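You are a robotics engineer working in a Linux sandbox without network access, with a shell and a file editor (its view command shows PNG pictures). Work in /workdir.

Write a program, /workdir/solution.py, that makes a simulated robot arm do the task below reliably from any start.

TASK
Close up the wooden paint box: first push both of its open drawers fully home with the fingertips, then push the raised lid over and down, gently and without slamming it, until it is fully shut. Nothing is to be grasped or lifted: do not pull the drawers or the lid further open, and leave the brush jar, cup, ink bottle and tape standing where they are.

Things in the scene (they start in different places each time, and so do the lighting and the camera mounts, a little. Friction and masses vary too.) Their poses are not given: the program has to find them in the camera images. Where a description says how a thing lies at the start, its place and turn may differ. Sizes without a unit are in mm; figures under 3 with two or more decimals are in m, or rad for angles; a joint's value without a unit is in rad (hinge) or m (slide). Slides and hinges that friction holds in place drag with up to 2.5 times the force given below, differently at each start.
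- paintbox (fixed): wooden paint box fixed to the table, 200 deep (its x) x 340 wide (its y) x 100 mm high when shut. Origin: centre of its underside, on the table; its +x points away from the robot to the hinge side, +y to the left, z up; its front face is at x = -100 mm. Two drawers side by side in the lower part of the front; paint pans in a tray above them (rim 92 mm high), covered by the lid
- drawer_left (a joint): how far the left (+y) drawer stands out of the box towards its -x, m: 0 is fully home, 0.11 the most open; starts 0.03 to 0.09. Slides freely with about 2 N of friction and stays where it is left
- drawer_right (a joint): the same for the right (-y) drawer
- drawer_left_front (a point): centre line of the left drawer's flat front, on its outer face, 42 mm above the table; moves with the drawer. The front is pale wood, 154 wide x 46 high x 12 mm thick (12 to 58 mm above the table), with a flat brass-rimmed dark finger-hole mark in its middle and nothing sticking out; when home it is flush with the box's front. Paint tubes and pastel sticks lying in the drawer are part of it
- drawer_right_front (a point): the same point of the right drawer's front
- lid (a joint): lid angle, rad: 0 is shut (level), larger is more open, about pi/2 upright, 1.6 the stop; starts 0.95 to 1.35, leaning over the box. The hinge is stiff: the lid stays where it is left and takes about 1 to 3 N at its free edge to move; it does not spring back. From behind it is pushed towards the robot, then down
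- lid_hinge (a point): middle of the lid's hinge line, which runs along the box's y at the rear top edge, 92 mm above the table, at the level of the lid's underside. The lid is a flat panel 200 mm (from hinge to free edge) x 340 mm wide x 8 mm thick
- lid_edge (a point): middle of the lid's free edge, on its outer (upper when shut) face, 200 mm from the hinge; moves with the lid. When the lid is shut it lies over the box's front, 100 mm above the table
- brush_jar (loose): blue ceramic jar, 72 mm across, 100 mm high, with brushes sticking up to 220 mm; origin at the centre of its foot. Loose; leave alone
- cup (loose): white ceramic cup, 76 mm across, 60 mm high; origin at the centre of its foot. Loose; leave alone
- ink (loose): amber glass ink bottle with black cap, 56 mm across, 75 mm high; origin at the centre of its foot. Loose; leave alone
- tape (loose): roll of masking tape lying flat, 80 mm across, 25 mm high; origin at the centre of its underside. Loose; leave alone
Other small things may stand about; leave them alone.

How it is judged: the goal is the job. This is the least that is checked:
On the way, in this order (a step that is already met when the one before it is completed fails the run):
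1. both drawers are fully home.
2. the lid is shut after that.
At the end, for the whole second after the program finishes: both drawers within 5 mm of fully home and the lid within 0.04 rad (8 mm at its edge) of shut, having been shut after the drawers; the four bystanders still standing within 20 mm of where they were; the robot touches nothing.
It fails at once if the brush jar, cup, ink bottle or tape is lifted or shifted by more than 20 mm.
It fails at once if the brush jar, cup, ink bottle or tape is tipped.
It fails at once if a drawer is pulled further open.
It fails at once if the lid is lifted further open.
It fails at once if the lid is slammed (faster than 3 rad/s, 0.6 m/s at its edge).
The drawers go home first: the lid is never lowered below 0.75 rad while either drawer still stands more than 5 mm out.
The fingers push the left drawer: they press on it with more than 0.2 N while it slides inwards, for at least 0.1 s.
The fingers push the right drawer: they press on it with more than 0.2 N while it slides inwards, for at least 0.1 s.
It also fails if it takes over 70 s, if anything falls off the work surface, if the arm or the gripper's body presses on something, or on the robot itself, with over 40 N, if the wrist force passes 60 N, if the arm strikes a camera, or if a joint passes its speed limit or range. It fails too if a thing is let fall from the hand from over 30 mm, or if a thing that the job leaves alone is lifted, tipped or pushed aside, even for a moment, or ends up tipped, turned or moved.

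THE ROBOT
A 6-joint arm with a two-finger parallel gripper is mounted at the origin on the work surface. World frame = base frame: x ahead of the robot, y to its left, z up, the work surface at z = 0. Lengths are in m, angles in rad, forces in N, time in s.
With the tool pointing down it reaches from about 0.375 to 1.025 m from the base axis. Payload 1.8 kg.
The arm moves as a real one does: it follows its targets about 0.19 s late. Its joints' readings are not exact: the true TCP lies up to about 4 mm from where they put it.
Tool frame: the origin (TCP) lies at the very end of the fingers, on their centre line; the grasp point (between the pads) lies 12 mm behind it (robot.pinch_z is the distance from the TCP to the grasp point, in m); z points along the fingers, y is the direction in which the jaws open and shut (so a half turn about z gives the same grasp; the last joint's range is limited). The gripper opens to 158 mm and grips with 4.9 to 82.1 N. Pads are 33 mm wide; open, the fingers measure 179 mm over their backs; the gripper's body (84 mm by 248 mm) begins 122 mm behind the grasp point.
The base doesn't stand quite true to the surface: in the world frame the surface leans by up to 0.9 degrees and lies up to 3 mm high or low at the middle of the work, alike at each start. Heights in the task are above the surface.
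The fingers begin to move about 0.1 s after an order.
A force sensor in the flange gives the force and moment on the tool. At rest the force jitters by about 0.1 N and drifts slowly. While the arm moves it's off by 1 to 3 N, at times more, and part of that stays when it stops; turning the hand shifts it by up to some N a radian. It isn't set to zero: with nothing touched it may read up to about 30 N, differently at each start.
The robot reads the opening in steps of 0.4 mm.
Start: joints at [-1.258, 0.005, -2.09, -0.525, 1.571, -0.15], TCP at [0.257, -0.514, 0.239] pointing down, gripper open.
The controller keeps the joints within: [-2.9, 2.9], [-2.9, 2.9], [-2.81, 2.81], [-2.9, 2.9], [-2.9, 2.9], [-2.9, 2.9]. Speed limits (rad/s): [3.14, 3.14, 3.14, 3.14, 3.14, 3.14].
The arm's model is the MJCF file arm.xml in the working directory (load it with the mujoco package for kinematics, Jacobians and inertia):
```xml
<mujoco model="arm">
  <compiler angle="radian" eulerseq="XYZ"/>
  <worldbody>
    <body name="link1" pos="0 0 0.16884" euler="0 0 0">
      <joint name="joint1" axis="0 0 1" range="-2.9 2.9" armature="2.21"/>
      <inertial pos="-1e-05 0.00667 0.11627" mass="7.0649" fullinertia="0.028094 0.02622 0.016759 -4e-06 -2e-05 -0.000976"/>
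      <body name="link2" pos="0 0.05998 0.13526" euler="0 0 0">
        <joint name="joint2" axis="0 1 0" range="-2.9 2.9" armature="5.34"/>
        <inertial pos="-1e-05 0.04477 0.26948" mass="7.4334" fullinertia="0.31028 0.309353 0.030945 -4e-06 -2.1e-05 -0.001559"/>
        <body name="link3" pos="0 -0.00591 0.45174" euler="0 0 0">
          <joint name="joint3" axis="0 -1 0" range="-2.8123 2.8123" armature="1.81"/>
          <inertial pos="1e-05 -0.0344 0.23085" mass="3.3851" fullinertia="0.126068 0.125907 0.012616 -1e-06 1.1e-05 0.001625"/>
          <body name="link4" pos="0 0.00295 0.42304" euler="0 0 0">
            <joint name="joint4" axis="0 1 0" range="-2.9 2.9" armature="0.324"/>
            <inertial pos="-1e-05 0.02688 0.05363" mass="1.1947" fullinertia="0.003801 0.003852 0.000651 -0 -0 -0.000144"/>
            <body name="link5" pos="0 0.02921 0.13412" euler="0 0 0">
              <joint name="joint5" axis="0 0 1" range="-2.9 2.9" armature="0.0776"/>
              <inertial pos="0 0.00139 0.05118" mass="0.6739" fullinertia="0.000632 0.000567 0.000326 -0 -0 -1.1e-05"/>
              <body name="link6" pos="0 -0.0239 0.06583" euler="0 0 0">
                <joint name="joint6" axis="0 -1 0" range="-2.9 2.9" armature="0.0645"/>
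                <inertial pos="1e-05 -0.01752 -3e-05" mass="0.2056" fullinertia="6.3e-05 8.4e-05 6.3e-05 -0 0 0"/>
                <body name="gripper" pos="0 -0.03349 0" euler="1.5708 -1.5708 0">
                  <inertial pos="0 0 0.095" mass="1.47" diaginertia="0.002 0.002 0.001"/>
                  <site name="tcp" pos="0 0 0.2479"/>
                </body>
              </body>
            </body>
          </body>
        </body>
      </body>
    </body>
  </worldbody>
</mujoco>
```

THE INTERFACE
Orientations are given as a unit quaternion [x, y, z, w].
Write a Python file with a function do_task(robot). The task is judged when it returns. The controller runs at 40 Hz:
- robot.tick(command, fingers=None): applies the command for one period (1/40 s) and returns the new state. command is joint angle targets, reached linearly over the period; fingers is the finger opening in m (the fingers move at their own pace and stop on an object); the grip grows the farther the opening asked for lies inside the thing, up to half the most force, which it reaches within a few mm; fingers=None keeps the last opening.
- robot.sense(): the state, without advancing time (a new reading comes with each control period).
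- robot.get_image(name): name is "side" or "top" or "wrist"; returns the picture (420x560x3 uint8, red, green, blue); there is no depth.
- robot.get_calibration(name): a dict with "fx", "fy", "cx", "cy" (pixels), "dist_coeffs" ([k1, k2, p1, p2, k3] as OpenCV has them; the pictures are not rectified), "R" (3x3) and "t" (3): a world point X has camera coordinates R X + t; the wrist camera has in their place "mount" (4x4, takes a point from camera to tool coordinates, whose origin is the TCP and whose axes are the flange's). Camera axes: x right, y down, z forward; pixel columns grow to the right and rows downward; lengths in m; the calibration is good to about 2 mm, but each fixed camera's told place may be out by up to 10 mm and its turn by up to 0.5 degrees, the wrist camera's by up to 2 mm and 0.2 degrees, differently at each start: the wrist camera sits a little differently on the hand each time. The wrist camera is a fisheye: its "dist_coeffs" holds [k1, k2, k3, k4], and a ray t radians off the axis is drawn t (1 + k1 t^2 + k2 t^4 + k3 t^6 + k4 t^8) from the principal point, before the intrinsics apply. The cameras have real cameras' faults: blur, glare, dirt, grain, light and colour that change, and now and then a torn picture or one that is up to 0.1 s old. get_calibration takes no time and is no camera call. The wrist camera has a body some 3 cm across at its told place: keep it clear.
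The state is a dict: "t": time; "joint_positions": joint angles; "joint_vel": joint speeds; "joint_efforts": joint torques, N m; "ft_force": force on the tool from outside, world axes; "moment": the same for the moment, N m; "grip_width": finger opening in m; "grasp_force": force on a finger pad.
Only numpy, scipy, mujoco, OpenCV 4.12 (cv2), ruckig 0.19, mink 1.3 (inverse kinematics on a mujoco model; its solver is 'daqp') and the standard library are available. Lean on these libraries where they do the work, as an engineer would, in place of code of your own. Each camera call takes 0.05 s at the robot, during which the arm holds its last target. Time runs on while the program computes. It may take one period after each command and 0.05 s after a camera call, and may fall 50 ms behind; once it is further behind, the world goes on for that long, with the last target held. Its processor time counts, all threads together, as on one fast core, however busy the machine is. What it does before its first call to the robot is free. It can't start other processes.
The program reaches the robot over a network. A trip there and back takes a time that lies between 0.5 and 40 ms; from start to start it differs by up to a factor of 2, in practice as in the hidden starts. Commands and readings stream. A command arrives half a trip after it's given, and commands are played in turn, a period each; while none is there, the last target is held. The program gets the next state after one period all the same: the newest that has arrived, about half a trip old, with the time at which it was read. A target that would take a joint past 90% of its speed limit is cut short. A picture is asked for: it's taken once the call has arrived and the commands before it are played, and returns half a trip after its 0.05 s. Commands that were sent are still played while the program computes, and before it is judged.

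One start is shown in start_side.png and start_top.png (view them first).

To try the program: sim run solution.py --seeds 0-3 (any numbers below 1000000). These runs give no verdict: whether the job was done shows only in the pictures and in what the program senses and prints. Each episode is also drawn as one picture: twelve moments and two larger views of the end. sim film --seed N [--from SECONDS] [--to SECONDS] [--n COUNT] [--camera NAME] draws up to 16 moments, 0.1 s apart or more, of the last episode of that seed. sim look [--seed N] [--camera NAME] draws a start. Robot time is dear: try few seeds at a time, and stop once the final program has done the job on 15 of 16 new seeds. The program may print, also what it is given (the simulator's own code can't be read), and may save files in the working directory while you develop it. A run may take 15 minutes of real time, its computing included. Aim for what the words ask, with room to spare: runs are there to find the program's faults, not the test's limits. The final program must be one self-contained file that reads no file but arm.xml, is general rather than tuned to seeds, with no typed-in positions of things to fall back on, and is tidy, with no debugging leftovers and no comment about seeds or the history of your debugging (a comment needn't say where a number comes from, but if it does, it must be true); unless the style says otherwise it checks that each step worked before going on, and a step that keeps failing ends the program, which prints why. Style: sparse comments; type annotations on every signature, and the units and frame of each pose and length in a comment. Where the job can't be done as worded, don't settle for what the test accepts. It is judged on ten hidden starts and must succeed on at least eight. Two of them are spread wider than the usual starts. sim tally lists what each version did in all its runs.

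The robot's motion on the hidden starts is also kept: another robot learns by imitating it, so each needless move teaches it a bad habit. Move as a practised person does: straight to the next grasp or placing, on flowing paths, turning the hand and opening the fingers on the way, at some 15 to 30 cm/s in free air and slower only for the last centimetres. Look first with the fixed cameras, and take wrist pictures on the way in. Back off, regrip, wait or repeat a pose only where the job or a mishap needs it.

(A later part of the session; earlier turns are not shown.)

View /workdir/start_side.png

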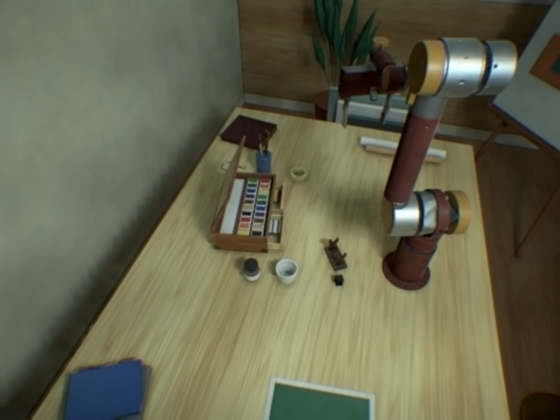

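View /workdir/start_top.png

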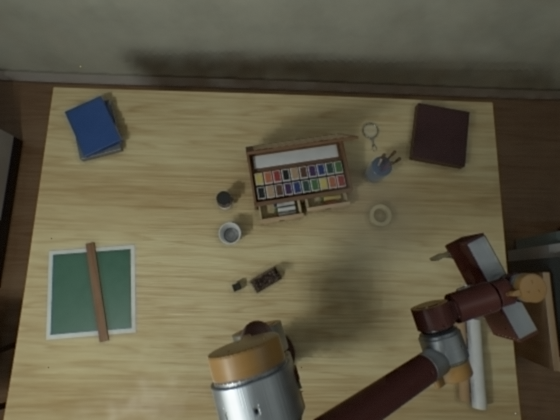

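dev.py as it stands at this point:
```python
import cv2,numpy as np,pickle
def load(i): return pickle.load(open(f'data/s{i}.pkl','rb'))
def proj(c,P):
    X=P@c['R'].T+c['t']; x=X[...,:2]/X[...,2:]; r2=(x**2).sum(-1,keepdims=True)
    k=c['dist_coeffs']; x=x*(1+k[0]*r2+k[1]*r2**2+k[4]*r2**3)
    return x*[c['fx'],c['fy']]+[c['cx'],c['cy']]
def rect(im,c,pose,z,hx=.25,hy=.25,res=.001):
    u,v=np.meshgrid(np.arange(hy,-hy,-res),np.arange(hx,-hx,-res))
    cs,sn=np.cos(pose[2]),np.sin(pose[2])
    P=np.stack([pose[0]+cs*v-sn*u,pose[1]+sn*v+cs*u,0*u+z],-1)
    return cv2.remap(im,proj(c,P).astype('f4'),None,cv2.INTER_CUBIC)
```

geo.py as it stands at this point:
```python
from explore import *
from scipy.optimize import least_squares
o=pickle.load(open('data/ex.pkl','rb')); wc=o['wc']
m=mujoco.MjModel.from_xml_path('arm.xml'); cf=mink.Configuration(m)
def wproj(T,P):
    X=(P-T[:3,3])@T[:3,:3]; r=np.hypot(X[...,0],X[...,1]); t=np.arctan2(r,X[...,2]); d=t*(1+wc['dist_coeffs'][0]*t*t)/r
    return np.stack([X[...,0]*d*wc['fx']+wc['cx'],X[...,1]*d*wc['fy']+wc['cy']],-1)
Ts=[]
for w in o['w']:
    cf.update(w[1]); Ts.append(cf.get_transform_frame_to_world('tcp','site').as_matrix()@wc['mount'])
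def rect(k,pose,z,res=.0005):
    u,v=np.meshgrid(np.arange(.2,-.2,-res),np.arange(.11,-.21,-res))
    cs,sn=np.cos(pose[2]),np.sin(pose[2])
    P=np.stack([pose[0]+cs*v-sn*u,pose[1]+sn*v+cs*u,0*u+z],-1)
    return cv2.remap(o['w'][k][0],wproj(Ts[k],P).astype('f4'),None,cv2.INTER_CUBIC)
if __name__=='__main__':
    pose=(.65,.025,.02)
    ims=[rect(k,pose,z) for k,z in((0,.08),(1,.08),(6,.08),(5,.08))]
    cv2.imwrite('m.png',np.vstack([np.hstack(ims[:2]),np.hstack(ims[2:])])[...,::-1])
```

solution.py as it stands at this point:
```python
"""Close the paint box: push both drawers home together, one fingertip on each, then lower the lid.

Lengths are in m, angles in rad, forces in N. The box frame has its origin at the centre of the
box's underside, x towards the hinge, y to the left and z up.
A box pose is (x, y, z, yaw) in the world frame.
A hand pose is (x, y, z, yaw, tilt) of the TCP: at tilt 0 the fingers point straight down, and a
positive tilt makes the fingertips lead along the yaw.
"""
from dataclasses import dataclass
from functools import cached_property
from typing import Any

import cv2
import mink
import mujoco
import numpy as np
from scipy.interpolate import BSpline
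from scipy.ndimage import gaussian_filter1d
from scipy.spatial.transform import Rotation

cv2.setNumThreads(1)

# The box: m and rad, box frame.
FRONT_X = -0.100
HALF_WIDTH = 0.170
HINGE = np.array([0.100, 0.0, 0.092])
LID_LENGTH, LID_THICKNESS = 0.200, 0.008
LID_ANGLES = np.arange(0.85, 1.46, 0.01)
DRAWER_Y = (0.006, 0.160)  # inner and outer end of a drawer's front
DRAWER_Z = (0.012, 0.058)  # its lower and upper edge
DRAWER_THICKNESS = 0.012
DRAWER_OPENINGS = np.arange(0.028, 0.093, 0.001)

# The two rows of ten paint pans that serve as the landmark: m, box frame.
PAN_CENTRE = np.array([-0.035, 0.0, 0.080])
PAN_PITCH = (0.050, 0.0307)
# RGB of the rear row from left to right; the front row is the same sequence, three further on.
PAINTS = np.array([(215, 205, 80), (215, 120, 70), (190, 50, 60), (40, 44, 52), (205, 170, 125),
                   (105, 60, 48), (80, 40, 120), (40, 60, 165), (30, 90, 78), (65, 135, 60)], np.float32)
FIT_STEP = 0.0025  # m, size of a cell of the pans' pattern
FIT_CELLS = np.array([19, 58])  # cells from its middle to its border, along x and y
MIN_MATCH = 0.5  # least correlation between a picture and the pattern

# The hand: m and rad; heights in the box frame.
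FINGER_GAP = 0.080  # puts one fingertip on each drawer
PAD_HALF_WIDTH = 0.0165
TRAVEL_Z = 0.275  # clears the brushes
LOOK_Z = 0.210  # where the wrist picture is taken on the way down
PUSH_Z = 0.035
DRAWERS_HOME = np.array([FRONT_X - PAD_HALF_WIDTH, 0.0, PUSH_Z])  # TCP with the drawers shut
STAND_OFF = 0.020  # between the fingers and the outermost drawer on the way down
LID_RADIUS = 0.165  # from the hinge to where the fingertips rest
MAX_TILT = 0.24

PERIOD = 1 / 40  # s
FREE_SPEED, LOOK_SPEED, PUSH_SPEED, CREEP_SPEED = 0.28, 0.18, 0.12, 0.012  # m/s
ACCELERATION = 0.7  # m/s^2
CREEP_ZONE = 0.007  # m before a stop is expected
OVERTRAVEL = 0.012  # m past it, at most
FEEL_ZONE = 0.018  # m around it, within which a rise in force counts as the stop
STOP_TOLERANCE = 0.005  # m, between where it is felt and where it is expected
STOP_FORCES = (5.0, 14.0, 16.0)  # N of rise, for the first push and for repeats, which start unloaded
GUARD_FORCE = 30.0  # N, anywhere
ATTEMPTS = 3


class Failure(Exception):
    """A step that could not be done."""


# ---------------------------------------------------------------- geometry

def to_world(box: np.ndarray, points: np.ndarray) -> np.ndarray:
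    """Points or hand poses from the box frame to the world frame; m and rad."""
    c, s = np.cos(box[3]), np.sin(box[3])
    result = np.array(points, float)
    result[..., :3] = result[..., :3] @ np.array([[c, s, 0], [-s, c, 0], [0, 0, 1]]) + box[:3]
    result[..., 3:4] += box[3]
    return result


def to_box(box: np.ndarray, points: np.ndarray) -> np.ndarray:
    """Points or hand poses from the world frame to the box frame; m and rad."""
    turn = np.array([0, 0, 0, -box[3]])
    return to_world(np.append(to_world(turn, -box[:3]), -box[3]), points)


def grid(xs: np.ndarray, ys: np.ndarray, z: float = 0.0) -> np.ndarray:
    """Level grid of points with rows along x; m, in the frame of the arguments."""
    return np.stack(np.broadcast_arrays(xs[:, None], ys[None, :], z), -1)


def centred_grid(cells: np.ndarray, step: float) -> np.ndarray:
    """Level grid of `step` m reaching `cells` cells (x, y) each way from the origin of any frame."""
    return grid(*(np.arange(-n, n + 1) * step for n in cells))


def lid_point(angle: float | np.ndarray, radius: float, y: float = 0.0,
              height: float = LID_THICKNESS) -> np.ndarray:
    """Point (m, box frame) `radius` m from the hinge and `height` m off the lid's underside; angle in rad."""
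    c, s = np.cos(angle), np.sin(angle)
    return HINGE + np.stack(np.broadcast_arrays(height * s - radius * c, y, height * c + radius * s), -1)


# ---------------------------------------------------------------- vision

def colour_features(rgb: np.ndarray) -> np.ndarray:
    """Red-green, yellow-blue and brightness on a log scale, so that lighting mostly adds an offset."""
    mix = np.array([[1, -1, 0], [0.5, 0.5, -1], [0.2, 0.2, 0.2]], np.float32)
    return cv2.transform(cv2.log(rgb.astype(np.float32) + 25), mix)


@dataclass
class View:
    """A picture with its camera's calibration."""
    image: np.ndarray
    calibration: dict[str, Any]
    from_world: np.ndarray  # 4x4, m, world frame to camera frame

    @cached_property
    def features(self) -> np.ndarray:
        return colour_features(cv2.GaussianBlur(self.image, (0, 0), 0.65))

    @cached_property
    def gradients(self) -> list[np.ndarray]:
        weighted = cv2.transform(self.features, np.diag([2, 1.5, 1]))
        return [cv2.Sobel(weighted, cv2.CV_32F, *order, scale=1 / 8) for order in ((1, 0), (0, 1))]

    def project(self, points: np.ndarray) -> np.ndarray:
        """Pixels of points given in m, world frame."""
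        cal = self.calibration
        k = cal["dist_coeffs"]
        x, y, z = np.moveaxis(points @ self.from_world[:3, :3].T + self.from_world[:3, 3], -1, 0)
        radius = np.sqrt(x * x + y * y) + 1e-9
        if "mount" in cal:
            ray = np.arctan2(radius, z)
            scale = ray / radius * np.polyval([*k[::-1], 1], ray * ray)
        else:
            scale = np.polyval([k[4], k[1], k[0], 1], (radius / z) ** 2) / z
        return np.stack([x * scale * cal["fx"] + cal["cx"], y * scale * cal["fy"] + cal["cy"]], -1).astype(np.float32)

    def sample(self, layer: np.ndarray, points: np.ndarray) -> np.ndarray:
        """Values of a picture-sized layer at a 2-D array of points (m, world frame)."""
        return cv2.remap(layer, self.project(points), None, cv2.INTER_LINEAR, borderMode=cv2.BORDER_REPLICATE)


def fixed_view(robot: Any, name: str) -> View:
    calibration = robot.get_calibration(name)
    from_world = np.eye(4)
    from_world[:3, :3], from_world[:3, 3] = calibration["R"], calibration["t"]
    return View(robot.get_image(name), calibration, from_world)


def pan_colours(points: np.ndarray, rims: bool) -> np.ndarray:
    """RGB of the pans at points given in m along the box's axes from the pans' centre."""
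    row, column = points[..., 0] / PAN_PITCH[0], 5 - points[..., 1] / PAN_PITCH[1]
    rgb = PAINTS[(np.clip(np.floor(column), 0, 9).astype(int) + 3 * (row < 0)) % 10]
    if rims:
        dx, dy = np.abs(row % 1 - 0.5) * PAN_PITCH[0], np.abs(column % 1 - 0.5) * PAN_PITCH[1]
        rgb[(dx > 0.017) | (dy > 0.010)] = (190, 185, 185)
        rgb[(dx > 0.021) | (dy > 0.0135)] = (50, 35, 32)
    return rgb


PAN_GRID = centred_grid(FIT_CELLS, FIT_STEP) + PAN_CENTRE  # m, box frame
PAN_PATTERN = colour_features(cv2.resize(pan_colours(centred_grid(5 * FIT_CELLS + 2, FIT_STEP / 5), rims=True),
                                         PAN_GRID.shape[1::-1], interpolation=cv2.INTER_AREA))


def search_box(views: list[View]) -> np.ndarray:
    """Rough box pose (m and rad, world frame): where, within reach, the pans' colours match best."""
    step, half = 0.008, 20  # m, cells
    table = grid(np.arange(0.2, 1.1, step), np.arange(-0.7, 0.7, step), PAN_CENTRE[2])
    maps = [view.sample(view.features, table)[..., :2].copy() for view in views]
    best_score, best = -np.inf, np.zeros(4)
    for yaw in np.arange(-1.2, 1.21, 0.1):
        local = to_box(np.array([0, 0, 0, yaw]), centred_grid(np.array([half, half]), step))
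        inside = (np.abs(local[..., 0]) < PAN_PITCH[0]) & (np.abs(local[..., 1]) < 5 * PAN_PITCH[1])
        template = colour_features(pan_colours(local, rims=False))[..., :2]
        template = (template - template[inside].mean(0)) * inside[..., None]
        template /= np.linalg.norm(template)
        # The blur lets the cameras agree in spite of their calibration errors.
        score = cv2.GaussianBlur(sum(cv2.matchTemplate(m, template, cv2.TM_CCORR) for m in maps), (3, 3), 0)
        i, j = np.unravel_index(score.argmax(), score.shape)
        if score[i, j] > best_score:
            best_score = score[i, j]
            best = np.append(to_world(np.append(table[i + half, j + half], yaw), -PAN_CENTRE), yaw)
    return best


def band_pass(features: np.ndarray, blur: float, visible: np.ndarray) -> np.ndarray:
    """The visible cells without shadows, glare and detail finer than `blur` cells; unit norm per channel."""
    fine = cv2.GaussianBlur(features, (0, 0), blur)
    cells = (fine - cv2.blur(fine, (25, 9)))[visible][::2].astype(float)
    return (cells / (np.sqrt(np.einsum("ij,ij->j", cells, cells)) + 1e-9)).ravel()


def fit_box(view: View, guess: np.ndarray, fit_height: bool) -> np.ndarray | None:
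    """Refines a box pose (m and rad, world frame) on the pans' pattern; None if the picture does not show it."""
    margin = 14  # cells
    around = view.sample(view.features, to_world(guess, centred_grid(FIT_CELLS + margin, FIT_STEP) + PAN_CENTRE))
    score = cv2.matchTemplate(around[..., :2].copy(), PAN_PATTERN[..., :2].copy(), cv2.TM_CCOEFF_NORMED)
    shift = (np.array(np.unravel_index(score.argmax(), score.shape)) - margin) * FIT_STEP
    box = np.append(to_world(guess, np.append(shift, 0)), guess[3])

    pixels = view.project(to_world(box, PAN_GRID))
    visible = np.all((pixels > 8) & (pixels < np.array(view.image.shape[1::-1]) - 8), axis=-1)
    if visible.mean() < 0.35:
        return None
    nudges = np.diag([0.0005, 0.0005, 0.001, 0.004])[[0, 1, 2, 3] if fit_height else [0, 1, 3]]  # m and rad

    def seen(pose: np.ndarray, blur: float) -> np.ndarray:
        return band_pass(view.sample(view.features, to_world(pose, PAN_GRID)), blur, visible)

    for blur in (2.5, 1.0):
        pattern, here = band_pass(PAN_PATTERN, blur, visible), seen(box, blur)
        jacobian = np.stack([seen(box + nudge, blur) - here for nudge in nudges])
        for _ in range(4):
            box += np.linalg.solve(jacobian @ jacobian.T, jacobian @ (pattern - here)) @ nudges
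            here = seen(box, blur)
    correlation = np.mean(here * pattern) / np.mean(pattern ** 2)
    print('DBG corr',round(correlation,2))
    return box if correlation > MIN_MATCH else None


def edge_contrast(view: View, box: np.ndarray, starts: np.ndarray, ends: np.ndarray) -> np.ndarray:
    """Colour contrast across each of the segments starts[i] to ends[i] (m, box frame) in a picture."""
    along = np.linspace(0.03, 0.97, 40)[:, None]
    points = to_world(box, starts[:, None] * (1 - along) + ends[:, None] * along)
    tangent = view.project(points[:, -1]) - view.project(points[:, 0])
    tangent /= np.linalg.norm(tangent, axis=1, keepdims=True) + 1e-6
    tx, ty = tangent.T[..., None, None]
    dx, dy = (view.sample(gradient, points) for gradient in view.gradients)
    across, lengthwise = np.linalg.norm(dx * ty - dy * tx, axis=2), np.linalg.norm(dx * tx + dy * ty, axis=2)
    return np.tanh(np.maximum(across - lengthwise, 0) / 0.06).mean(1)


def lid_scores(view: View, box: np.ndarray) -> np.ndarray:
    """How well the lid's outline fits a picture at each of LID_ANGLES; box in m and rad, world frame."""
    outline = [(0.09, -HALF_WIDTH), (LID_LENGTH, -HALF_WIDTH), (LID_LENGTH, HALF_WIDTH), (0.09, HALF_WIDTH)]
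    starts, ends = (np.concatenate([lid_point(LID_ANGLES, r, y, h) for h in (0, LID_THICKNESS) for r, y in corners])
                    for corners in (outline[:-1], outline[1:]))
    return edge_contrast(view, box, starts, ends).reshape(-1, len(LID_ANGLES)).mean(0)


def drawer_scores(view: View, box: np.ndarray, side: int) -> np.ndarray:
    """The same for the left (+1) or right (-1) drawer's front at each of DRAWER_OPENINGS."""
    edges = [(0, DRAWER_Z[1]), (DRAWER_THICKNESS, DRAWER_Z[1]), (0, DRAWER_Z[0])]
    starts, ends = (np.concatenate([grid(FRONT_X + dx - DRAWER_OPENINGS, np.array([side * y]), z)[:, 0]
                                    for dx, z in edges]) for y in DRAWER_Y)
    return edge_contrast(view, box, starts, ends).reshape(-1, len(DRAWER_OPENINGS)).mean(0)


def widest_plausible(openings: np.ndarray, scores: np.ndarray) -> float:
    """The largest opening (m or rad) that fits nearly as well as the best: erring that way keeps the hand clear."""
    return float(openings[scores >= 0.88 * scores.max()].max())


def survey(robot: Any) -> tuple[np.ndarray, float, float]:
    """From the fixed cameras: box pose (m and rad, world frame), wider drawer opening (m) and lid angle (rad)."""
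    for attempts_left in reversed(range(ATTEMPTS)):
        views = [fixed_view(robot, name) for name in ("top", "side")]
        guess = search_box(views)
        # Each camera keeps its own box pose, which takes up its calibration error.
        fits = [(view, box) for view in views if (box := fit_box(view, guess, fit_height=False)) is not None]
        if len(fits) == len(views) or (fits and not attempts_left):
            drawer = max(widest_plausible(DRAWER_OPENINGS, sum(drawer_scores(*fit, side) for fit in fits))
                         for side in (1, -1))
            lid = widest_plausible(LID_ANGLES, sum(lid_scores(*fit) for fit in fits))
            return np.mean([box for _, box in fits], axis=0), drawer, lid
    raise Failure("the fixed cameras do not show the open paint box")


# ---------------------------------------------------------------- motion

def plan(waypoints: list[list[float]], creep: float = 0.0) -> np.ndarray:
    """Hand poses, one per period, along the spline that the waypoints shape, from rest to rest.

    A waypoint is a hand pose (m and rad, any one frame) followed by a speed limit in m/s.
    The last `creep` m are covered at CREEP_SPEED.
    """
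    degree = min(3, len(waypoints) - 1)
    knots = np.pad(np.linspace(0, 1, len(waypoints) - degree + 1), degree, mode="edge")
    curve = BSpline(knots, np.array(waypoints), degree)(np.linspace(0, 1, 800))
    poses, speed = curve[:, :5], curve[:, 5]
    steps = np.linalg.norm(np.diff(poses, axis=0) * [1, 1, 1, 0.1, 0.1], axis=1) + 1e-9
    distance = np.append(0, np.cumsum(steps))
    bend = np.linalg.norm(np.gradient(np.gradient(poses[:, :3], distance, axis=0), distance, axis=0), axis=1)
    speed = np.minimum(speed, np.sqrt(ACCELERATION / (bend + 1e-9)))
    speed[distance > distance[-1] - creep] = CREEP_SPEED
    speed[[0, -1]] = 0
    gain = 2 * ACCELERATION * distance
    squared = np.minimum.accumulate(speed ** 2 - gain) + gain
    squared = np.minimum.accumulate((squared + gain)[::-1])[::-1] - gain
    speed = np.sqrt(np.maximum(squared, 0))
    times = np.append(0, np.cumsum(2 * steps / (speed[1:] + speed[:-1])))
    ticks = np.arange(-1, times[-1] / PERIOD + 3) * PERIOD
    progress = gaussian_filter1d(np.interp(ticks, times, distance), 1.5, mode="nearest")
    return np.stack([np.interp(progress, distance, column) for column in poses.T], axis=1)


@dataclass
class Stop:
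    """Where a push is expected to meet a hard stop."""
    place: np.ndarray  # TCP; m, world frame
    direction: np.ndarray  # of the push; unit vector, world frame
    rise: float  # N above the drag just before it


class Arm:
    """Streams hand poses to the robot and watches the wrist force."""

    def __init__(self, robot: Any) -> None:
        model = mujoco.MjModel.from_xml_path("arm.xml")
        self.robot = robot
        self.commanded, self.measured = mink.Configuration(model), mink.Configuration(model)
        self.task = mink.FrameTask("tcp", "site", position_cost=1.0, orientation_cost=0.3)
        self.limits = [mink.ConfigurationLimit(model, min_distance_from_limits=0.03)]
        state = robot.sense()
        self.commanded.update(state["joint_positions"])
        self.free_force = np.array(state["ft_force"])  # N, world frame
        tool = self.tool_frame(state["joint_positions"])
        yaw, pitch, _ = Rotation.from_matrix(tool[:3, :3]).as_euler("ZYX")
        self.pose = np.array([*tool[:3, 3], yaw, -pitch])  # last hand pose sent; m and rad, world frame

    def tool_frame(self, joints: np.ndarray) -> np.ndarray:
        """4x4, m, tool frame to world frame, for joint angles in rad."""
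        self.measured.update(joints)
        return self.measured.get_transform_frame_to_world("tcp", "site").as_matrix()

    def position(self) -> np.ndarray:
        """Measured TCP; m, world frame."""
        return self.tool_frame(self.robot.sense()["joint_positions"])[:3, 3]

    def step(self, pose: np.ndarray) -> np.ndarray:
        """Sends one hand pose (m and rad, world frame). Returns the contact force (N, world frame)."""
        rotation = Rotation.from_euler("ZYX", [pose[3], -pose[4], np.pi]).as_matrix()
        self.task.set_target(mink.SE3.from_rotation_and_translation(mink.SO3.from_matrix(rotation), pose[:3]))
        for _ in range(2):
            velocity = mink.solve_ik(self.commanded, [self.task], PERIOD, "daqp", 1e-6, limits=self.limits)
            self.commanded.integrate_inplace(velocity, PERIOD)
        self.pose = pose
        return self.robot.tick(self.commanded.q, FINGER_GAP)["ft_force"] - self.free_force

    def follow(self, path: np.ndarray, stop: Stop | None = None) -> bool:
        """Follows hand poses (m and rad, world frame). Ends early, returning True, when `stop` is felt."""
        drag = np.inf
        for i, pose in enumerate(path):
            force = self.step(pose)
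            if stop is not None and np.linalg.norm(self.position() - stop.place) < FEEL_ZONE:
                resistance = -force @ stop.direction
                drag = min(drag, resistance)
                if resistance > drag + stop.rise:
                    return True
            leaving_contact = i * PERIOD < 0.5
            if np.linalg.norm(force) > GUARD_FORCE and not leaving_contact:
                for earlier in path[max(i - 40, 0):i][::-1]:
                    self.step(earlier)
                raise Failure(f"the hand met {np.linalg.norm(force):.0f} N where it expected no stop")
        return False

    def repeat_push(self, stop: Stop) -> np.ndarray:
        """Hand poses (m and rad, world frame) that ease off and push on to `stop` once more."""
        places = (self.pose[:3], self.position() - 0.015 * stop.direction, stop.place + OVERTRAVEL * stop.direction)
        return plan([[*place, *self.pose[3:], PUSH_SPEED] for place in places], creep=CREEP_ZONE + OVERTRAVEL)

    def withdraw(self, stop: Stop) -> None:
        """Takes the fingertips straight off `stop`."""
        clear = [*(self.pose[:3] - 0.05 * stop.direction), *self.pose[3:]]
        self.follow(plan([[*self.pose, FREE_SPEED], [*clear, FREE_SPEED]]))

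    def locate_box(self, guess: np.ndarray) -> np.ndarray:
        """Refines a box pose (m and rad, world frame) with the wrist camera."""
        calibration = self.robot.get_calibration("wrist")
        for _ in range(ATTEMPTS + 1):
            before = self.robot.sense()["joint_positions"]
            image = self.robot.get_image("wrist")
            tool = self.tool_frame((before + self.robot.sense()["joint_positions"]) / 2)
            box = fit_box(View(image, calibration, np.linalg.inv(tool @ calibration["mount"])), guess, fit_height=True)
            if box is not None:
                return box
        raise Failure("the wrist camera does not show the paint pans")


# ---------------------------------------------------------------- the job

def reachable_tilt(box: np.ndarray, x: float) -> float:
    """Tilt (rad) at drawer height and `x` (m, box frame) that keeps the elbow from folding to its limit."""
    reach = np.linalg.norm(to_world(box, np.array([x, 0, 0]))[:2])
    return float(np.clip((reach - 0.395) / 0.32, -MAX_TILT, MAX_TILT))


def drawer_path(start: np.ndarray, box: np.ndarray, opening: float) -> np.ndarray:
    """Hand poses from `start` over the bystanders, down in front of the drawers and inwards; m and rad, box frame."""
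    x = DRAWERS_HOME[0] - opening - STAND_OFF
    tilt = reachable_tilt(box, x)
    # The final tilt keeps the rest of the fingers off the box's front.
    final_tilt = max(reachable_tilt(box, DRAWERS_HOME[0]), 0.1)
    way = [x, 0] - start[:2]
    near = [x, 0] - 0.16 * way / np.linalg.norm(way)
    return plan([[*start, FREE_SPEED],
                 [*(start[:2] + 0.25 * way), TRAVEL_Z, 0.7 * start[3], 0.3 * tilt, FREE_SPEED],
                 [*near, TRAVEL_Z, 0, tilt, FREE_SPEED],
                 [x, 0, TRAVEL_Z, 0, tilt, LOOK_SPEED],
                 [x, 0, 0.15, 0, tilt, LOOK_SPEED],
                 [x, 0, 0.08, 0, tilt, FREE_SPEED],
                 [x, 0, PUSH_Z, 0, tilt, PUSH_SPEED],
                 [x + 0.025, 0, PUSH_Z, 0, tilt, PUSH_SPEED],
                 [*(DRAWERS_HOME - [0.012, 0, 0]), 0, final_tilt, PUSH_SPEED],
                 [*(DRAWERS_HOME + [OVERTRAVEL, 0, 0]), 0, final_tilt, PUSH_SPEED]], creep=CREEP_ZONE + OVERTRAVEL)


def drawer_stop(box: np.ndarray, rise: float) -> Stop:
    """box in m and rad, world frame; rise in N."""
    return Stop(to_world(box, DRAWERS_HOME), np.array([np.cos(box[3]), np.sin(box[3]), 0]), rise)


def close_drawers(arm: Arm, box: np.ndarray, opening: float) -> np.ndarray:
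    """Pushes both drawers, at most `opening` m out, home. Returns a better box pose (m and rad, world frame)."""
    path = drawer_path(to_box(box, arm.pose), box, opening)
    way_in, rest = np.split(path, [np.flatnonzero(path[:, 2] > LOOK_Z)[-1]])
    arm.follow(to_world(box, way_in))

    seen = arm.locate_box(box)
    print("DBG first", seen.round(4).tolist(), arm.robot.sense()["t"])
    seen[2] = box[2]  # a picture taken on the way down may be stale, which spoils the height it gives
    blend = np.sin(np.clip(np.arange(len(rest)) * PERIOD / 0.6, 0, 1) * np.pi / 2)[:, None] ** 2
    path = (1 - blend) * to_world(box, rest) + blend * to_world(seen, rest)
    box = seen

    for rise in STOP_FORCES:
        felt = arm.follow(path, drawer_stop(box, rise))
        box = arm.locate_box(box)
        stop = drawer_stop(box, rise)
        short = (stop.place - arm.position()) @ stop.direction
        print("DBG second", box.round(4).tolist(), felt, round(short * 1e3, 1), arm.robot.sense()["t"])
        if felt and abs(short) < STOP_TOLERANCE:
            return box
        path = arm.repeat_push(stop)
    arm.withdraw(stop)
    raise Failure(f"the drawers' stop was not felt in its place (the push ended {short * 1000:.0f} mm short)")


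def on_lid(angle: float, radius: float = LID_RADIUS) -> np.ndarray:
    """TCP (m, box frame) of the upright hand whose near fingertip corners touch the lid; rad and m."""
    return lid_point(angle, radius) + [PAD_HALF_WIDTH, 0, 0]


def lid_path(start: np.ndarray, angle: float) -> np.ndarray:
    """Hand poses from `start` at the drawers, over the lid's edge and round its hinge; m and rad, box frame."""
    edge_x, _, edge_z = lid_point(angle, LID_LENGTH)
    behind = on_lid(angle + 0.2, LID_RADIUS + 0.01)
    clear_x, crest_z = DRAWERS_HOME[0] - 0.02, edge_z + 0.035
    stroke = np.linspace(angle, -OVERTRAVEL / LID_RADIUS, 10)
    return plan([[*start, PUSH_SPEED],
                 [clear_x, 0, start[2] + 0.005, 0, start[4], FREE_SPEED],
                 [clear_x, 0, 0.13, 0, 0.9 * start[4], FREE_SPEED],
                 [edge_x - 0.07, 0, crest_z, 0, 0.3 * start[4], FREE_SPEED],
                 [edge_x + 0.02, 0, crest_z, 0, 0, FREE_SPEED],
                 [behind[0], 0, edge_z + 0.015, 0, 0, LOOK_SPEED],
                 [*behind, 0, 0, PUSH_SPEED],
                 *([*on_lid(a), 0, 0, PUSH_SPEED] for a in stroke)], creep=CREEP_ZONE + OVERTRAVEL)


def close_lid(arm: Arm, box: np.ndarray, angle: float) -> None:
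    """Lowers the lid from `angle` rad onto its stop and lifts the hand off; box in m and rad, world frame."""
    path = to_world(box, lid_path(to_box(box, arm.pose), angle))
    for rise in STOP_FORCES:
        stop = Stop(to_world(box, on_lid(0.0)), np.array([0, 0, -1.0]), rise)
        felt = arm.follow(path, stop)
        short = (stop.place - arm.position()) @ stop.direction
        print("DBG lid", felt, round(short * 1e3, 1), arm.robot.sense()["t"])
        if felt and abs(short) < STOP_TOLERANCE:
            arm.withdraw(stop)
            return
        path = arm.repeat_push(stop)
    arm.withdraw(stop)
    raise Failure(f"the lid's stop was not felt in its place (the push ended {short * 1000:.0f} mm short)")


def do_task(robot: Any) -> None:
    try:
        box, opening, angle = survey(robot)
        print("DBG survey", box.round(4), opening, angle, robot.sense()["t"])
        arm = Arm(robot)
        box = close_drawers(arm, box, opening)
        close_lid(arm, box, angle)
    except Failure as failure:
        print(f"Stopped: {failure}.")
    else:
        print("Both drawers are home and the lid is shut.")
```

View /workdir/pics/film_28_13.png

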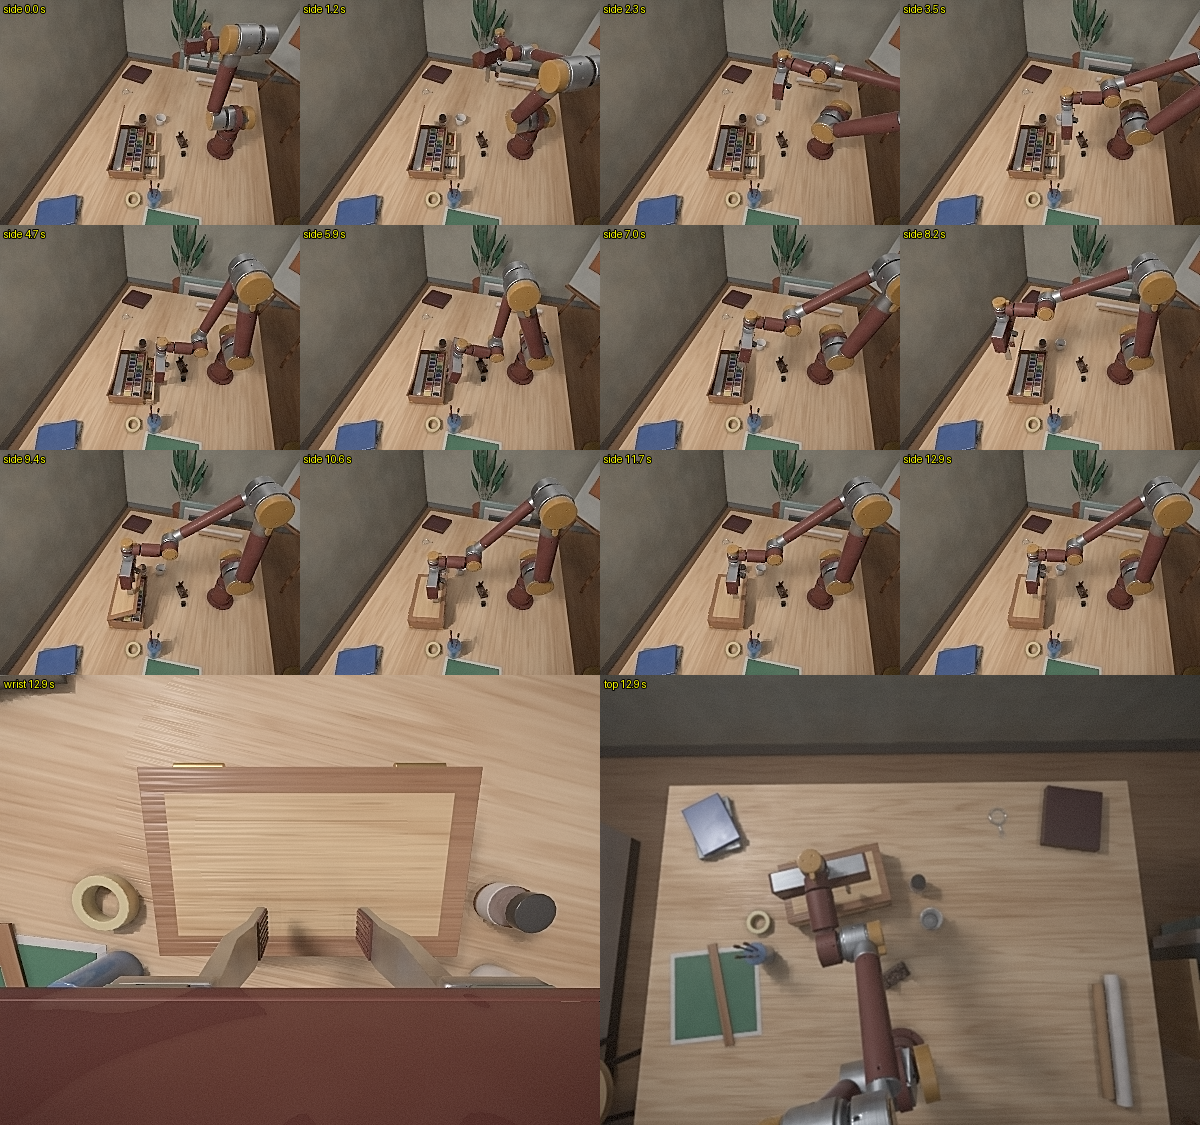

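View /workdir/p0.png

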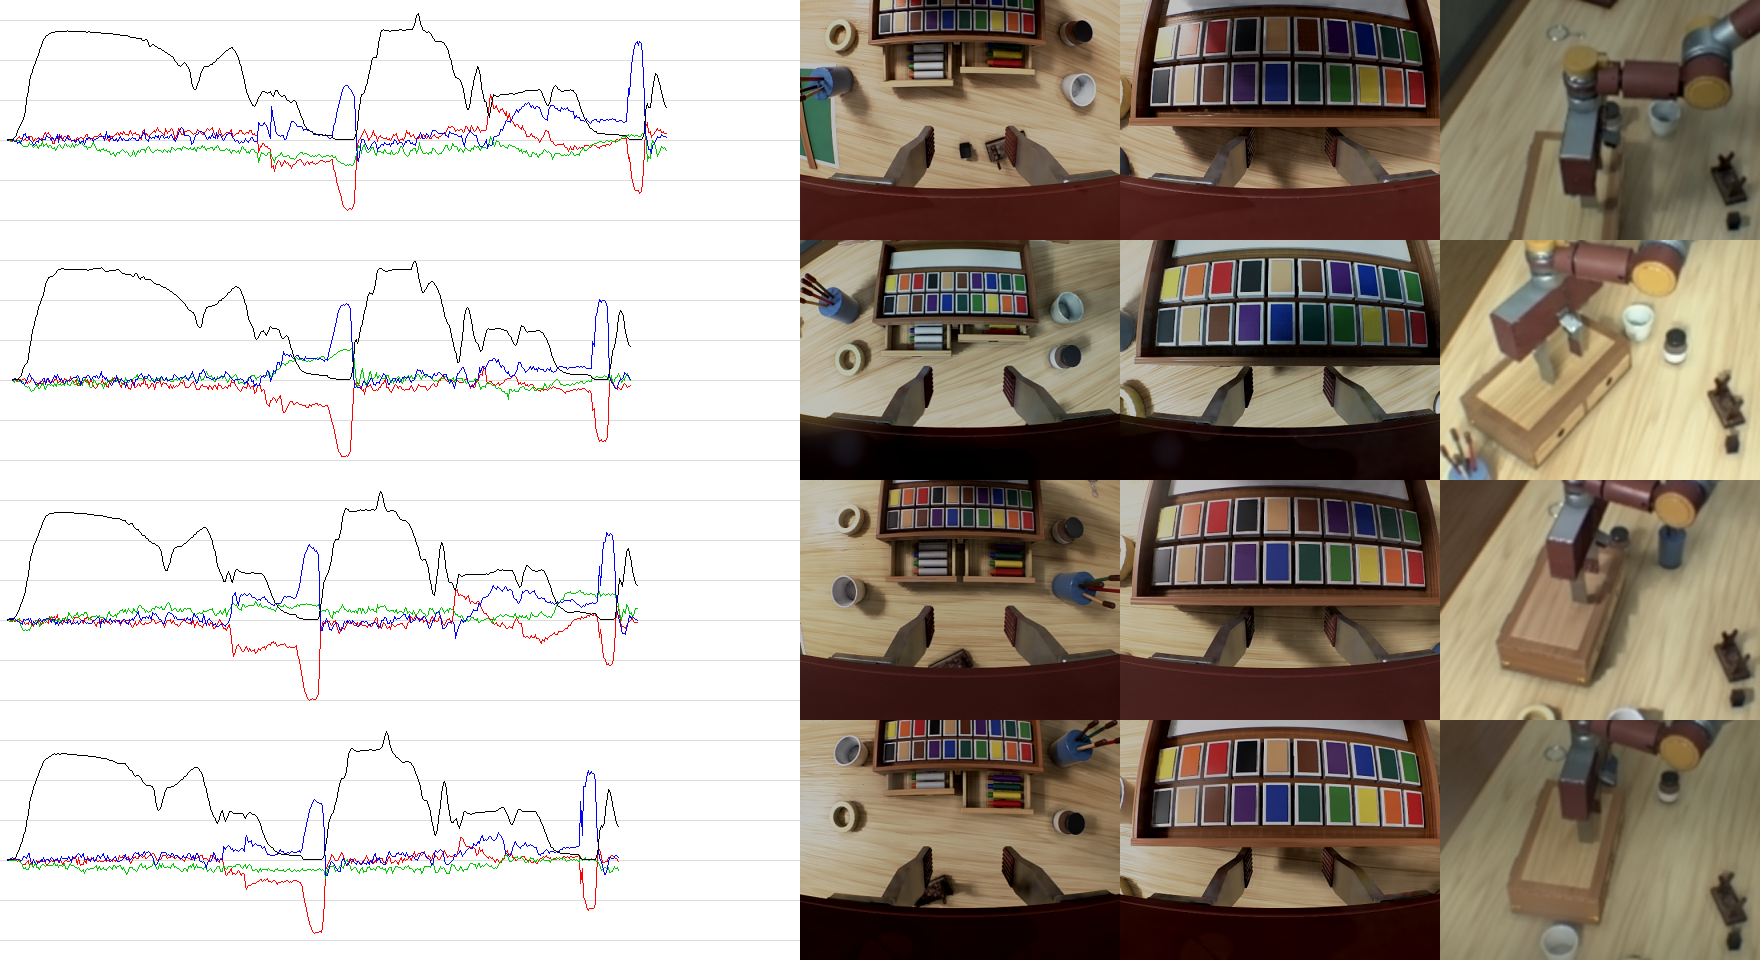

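```bash
cd /workdir; cat > cl.py <<'E'
import pickle,io,contextlib
from solution import *
from dev import load
class R:
    def __init__(s,d): s.d=d
    def get_image(s,n): return s.d[n][0]
    def get_calibration(s,n): return s.d[n+'_cal']
ims=[]
for i in range(20):
    r=R(load(i))
    with contextlib.redirect_stdout(io.StringIO()): b,d,a=survey(r); v=fixed_view(r,'top'); b=fit_box(v,b,False)
    im=v.sample(v.image,to_world(b,grid(np.arange(-.08,-.42,-.001),np.arange(.19,-.19,-.001),.03)))
    for dd,c in ((d,(255,0,0)),(.092,(0,255,255))):
      x=-.1-dd-STAND_OFF
      for s in(1,-1): cv2.rectangle(im,(int(190-s*40),int((-.08-x)*1000)),(int(190-s*51),int((-.08-x)*1000)+33),c)
    ims.append(im)
cv2.imwrite('m.png',np.vstack([np.hstack(ims[i*5:i*5+5]) for i in range(4)])[...,::-1])
E
python cl.py
```

View /workdir/m.png

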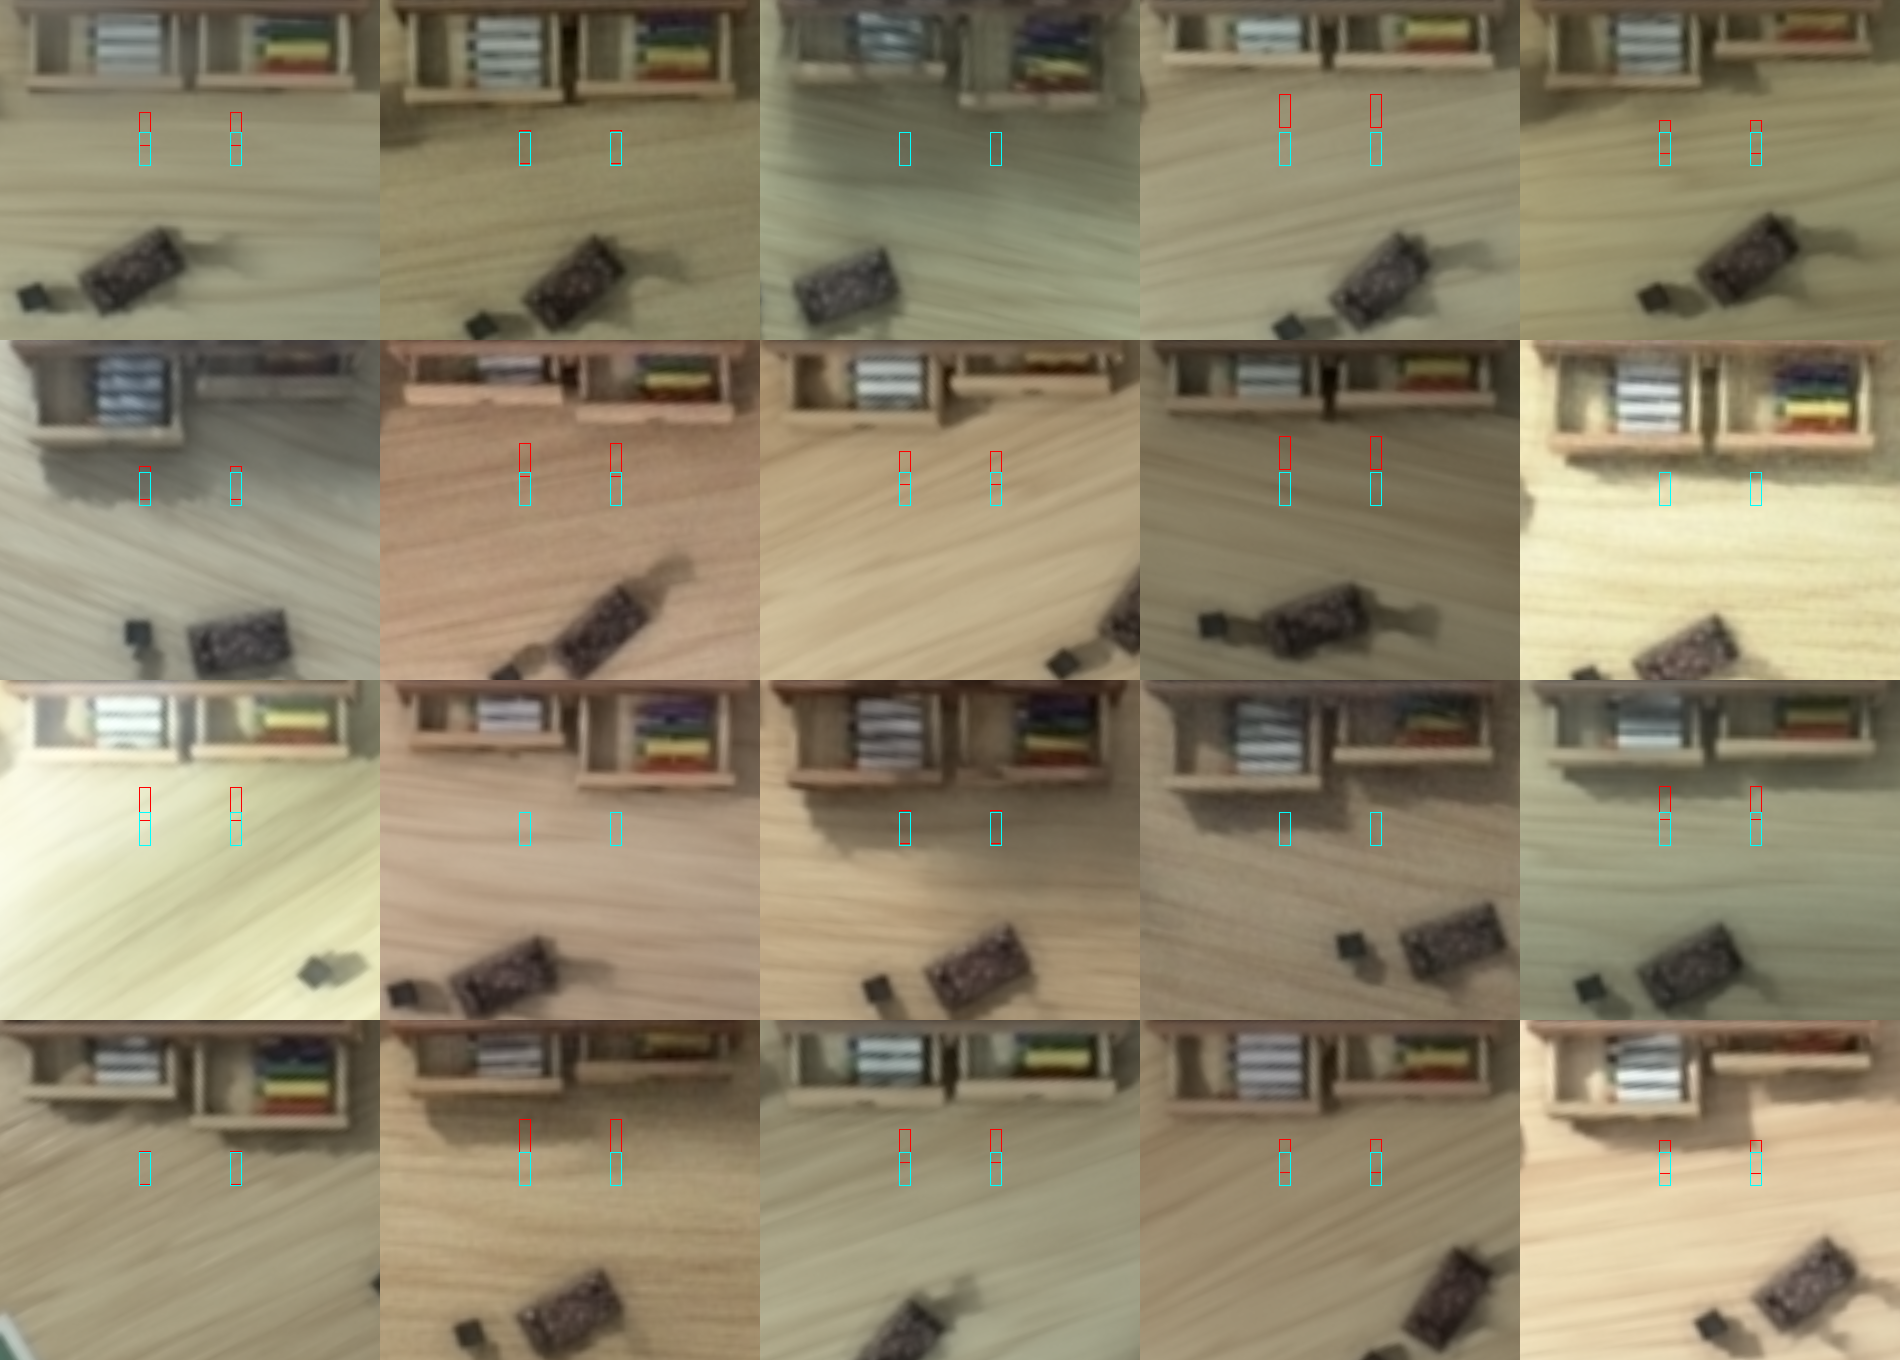

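```bash
cd /workdir; python - <<'E'
import re
s=open('solution.py').read()
def rep(a,b):
    global s
    assert s.count(a)==1,a
    s=s.replace(a,b)
s=re.sub(r".*print\(['\"]DBG.*\n","",s)
rep('''    # The final tilt keeps the rest of the fingers off the box's front.
    final_tilt = max(reachable_tilt(box, DRAWERS_HOME[0]), 0.1)
''','''    look_tilt = max(tilt, 0.0)  # keeps the pans in the wrist camera's view
    final_tilt = max(reachable_tilt(box, DRAWERS_HOME[0]), 0.1)  # keeps the rest of the fingers off the box
''')
rep("0.3 * tilt, FREE","0.3 * look_tilt, FREE")
rep("[*near, TRAVEL_Z, 0, tilt,","[*near, TRAVEL_Z, 0, look_tilt,")
rep("[x, 0, TRAVEL_Z, 0, tilt,","[x, 0, TRAVEL_Z, 0, look_tilt,")
rep("[x, 0, 0.15, 0, tilt,","[x, 0, 0.15, 0, look_tilt,")
rep("[x, 0, 0.08, 0, tilt,","[x, 0, 0.08, 0, (look_tilt + tilt) / 2,")
rep('''guess: np.ndarray) -> np.ndarray:
        """Refines a box pose (m and rad, world frame) with the wrist camera."""''','''guess: np.ndarray) -> np.ndarray | None:
        """Refines a box pose (m and rad, world frame) with the wrist camera; None if no picture shows the pans."""''')
rep("range(ATTEMPTS + 1)","range(PICTURE_ATTEMPTS)")
rep("range(ATTEMPTS)","range(PICTURE_ATTEMPTS)")
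rep("ATTEMPTS = 3\n","")
rep("MIN_MATCH = 0.5  # least correlation between a picture and the pattern\n","MIN_MATCH = 0.5  # least correlation between a picture and the pattern\nPICTURE_ATTEMPTS = 4\n")
rep('''        raise Failure("the wrist camera does not show the paint pans")''','''        return None''')
rep('''    seen = arm.locate_box(box)
''','''    seen = arm.locate_box(box)
    if seen is None:
        raise Failure("the wrist camera does not show the paint pans")
''')
rep('''        box = arm.locate_box(box)
''','''        if (seen := arm.locate_box(box)) is not None:
            box = seen
''')
rep('''STOP_TOLERANCE:
            return box''','''STOP_TOLERANCE:
            print(f"Drawers home: stop felt {abs(short) * 1000:.1f} mm from where it was expected.")
            return box''')
rep('''STOP_TOLERANCE:
            arm.withdraw(stop)''','''STOP_TOLERANCE:
            print(f"Lid shut: stop felt {abs(short) * 1000:.1f} mm from where it was expected.")
            arm.withdraw(stop)''')
rep('''    else:
        print("Both drawers are home and the lid is shut.")
''','')
rep('''    """The same for the left (+1) or right (-1) drawer's front at each of DRAWER_OPENINGS."""''','''    """The same for the left (+1) or right (-1) drawer's front at DRAWER_OPENINGS; box in m and rad, world frame."""''')
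rep('''    """Colour contrast across each of the segments starts[i] to ends[i] (m, box frame) in a picture."""''','''    """Colour contrast across the segments starts[i] to ends[i] (m, box frame); box in m and rad, world frame."""''')
rep('''    """box in m and rad, world frame; rise in N."""''','''    """The drawers' stop for a box pose (m and rad, world frame) and a rise in force (N)."""''')
rep('''    """Tilt (rad) at drawer height and `x` (m, box frame) that keeps the elbow from folding to its limit."""''','''    """Tilt (rad) at drawer height and `x` (m, box frame) that keeps the elbow clear of its limit."""''')
rep("A box pose is (x, y, z, yaw) in the world frame.","A box pose, `box` throughout, is (x, y, z, yaw) in the world frame.")
rep("PAD_HALF_WIDTH = 0.0165\n","PAD_HALF_WIDTH = 0.0165\n")
open('solution.py','w').write(s)
E
cat > st.py <<'E'
from solution import *
import geo
rng=np.random.default_rng(0); ref=np.array([.6495,.0143,.0005,.043])
for k in (0,1,2,5):
    v=View(geo.o['w'][k][0],geo.wc,np.linalg.inv(geo.Ts[k])); E=[];n=0
    for _ in range(40):
        b=fit_box(v,ref+rng.uniform(-1,1,4)*([.022,.022,.02,.03] if k<5 else [.008,.015,.006,.02]),True)
        if b is None: n+=1
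        else: E.append(b-ref)
    print(k,n,np.abs(E).max(0).round(4))
from dev import load
class R:
    def __init__(s,q): s.q=q; s.Q=[]
    def sense(s): return dict(joint_positions=s.q,ft_force=np.zeros(3))
    def tick(s,q,f): s.q=q.copy(); s.Q.append(s.q); return s.sense()
for b in ([.55,0,0,0],[.53,.1,0,.2],[.56,-.22,0,-.7],[.56,.25,0,.7],[.72,.25,0,-.6],[.72,-.25,0,.6],[.58,0,0,.7]):
    b=np.array(b,float); r=R(load(0)['state']['joint_positions']); arm=Arm(r); p=to_world(b,drawer_path(to_box(b,arm.pose),b,.092)); arm.follow(p); p2=to_world(b,lid_path(to_box(b,arm.pose),1.38)); arm.follow(p2)
    st=Stop(to_world(b,on_lid(0.)),np.array([0,0,-1.]),14); p3=arm.repeat_push(st)
    Q=np.array(r.Q); P=np.array([arm.tool_frame(q)[:3,3] for q in Q])
    print(b,Q[:,2].min().round(2),(abs(np.diff(Q,axis=0)).max()*40).round(2),np.abs(P-np.vstack([p,p2])[:,:3]).max().round(4),len(p3),np.isfinite(p3).all())
E
python st.py; awk 'length>120' solution.py; grep -n DBG solution.py
```

```text
0 0 [0.0005 0.0005 0.002  0.0006]
1 0 [0.0005 0.0007 0.0009 0.001 ]
2 0 [0.0018 0.0007 0.0032 0.0037]
5 0 [0.0009 0.0012 0.0022 0.0061]
[0.55 0.   0.   0.  ] -2.73 1.6 0.0 55 True
[0.53 0.1  0.   0.2 ] -2.75 1.59 0.0 55 True
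[ 0.56 -0.22  0.   -0.7 ] -2.7 1.58 0.0 55 True
[0.56 0.25 0.   0.7 ] -2.7 1.48 0.0 55 True
[ 0.72  0.25  0.   -0.6 ] -2.47 0.79 0.0 55 True
[ 0.72 -0.25  0.    0.6 ] -2.12 1.86 0.0 55 True
[0.58 0.   0.   0.7 ] -2.66 1.35 0.0 55 True
```

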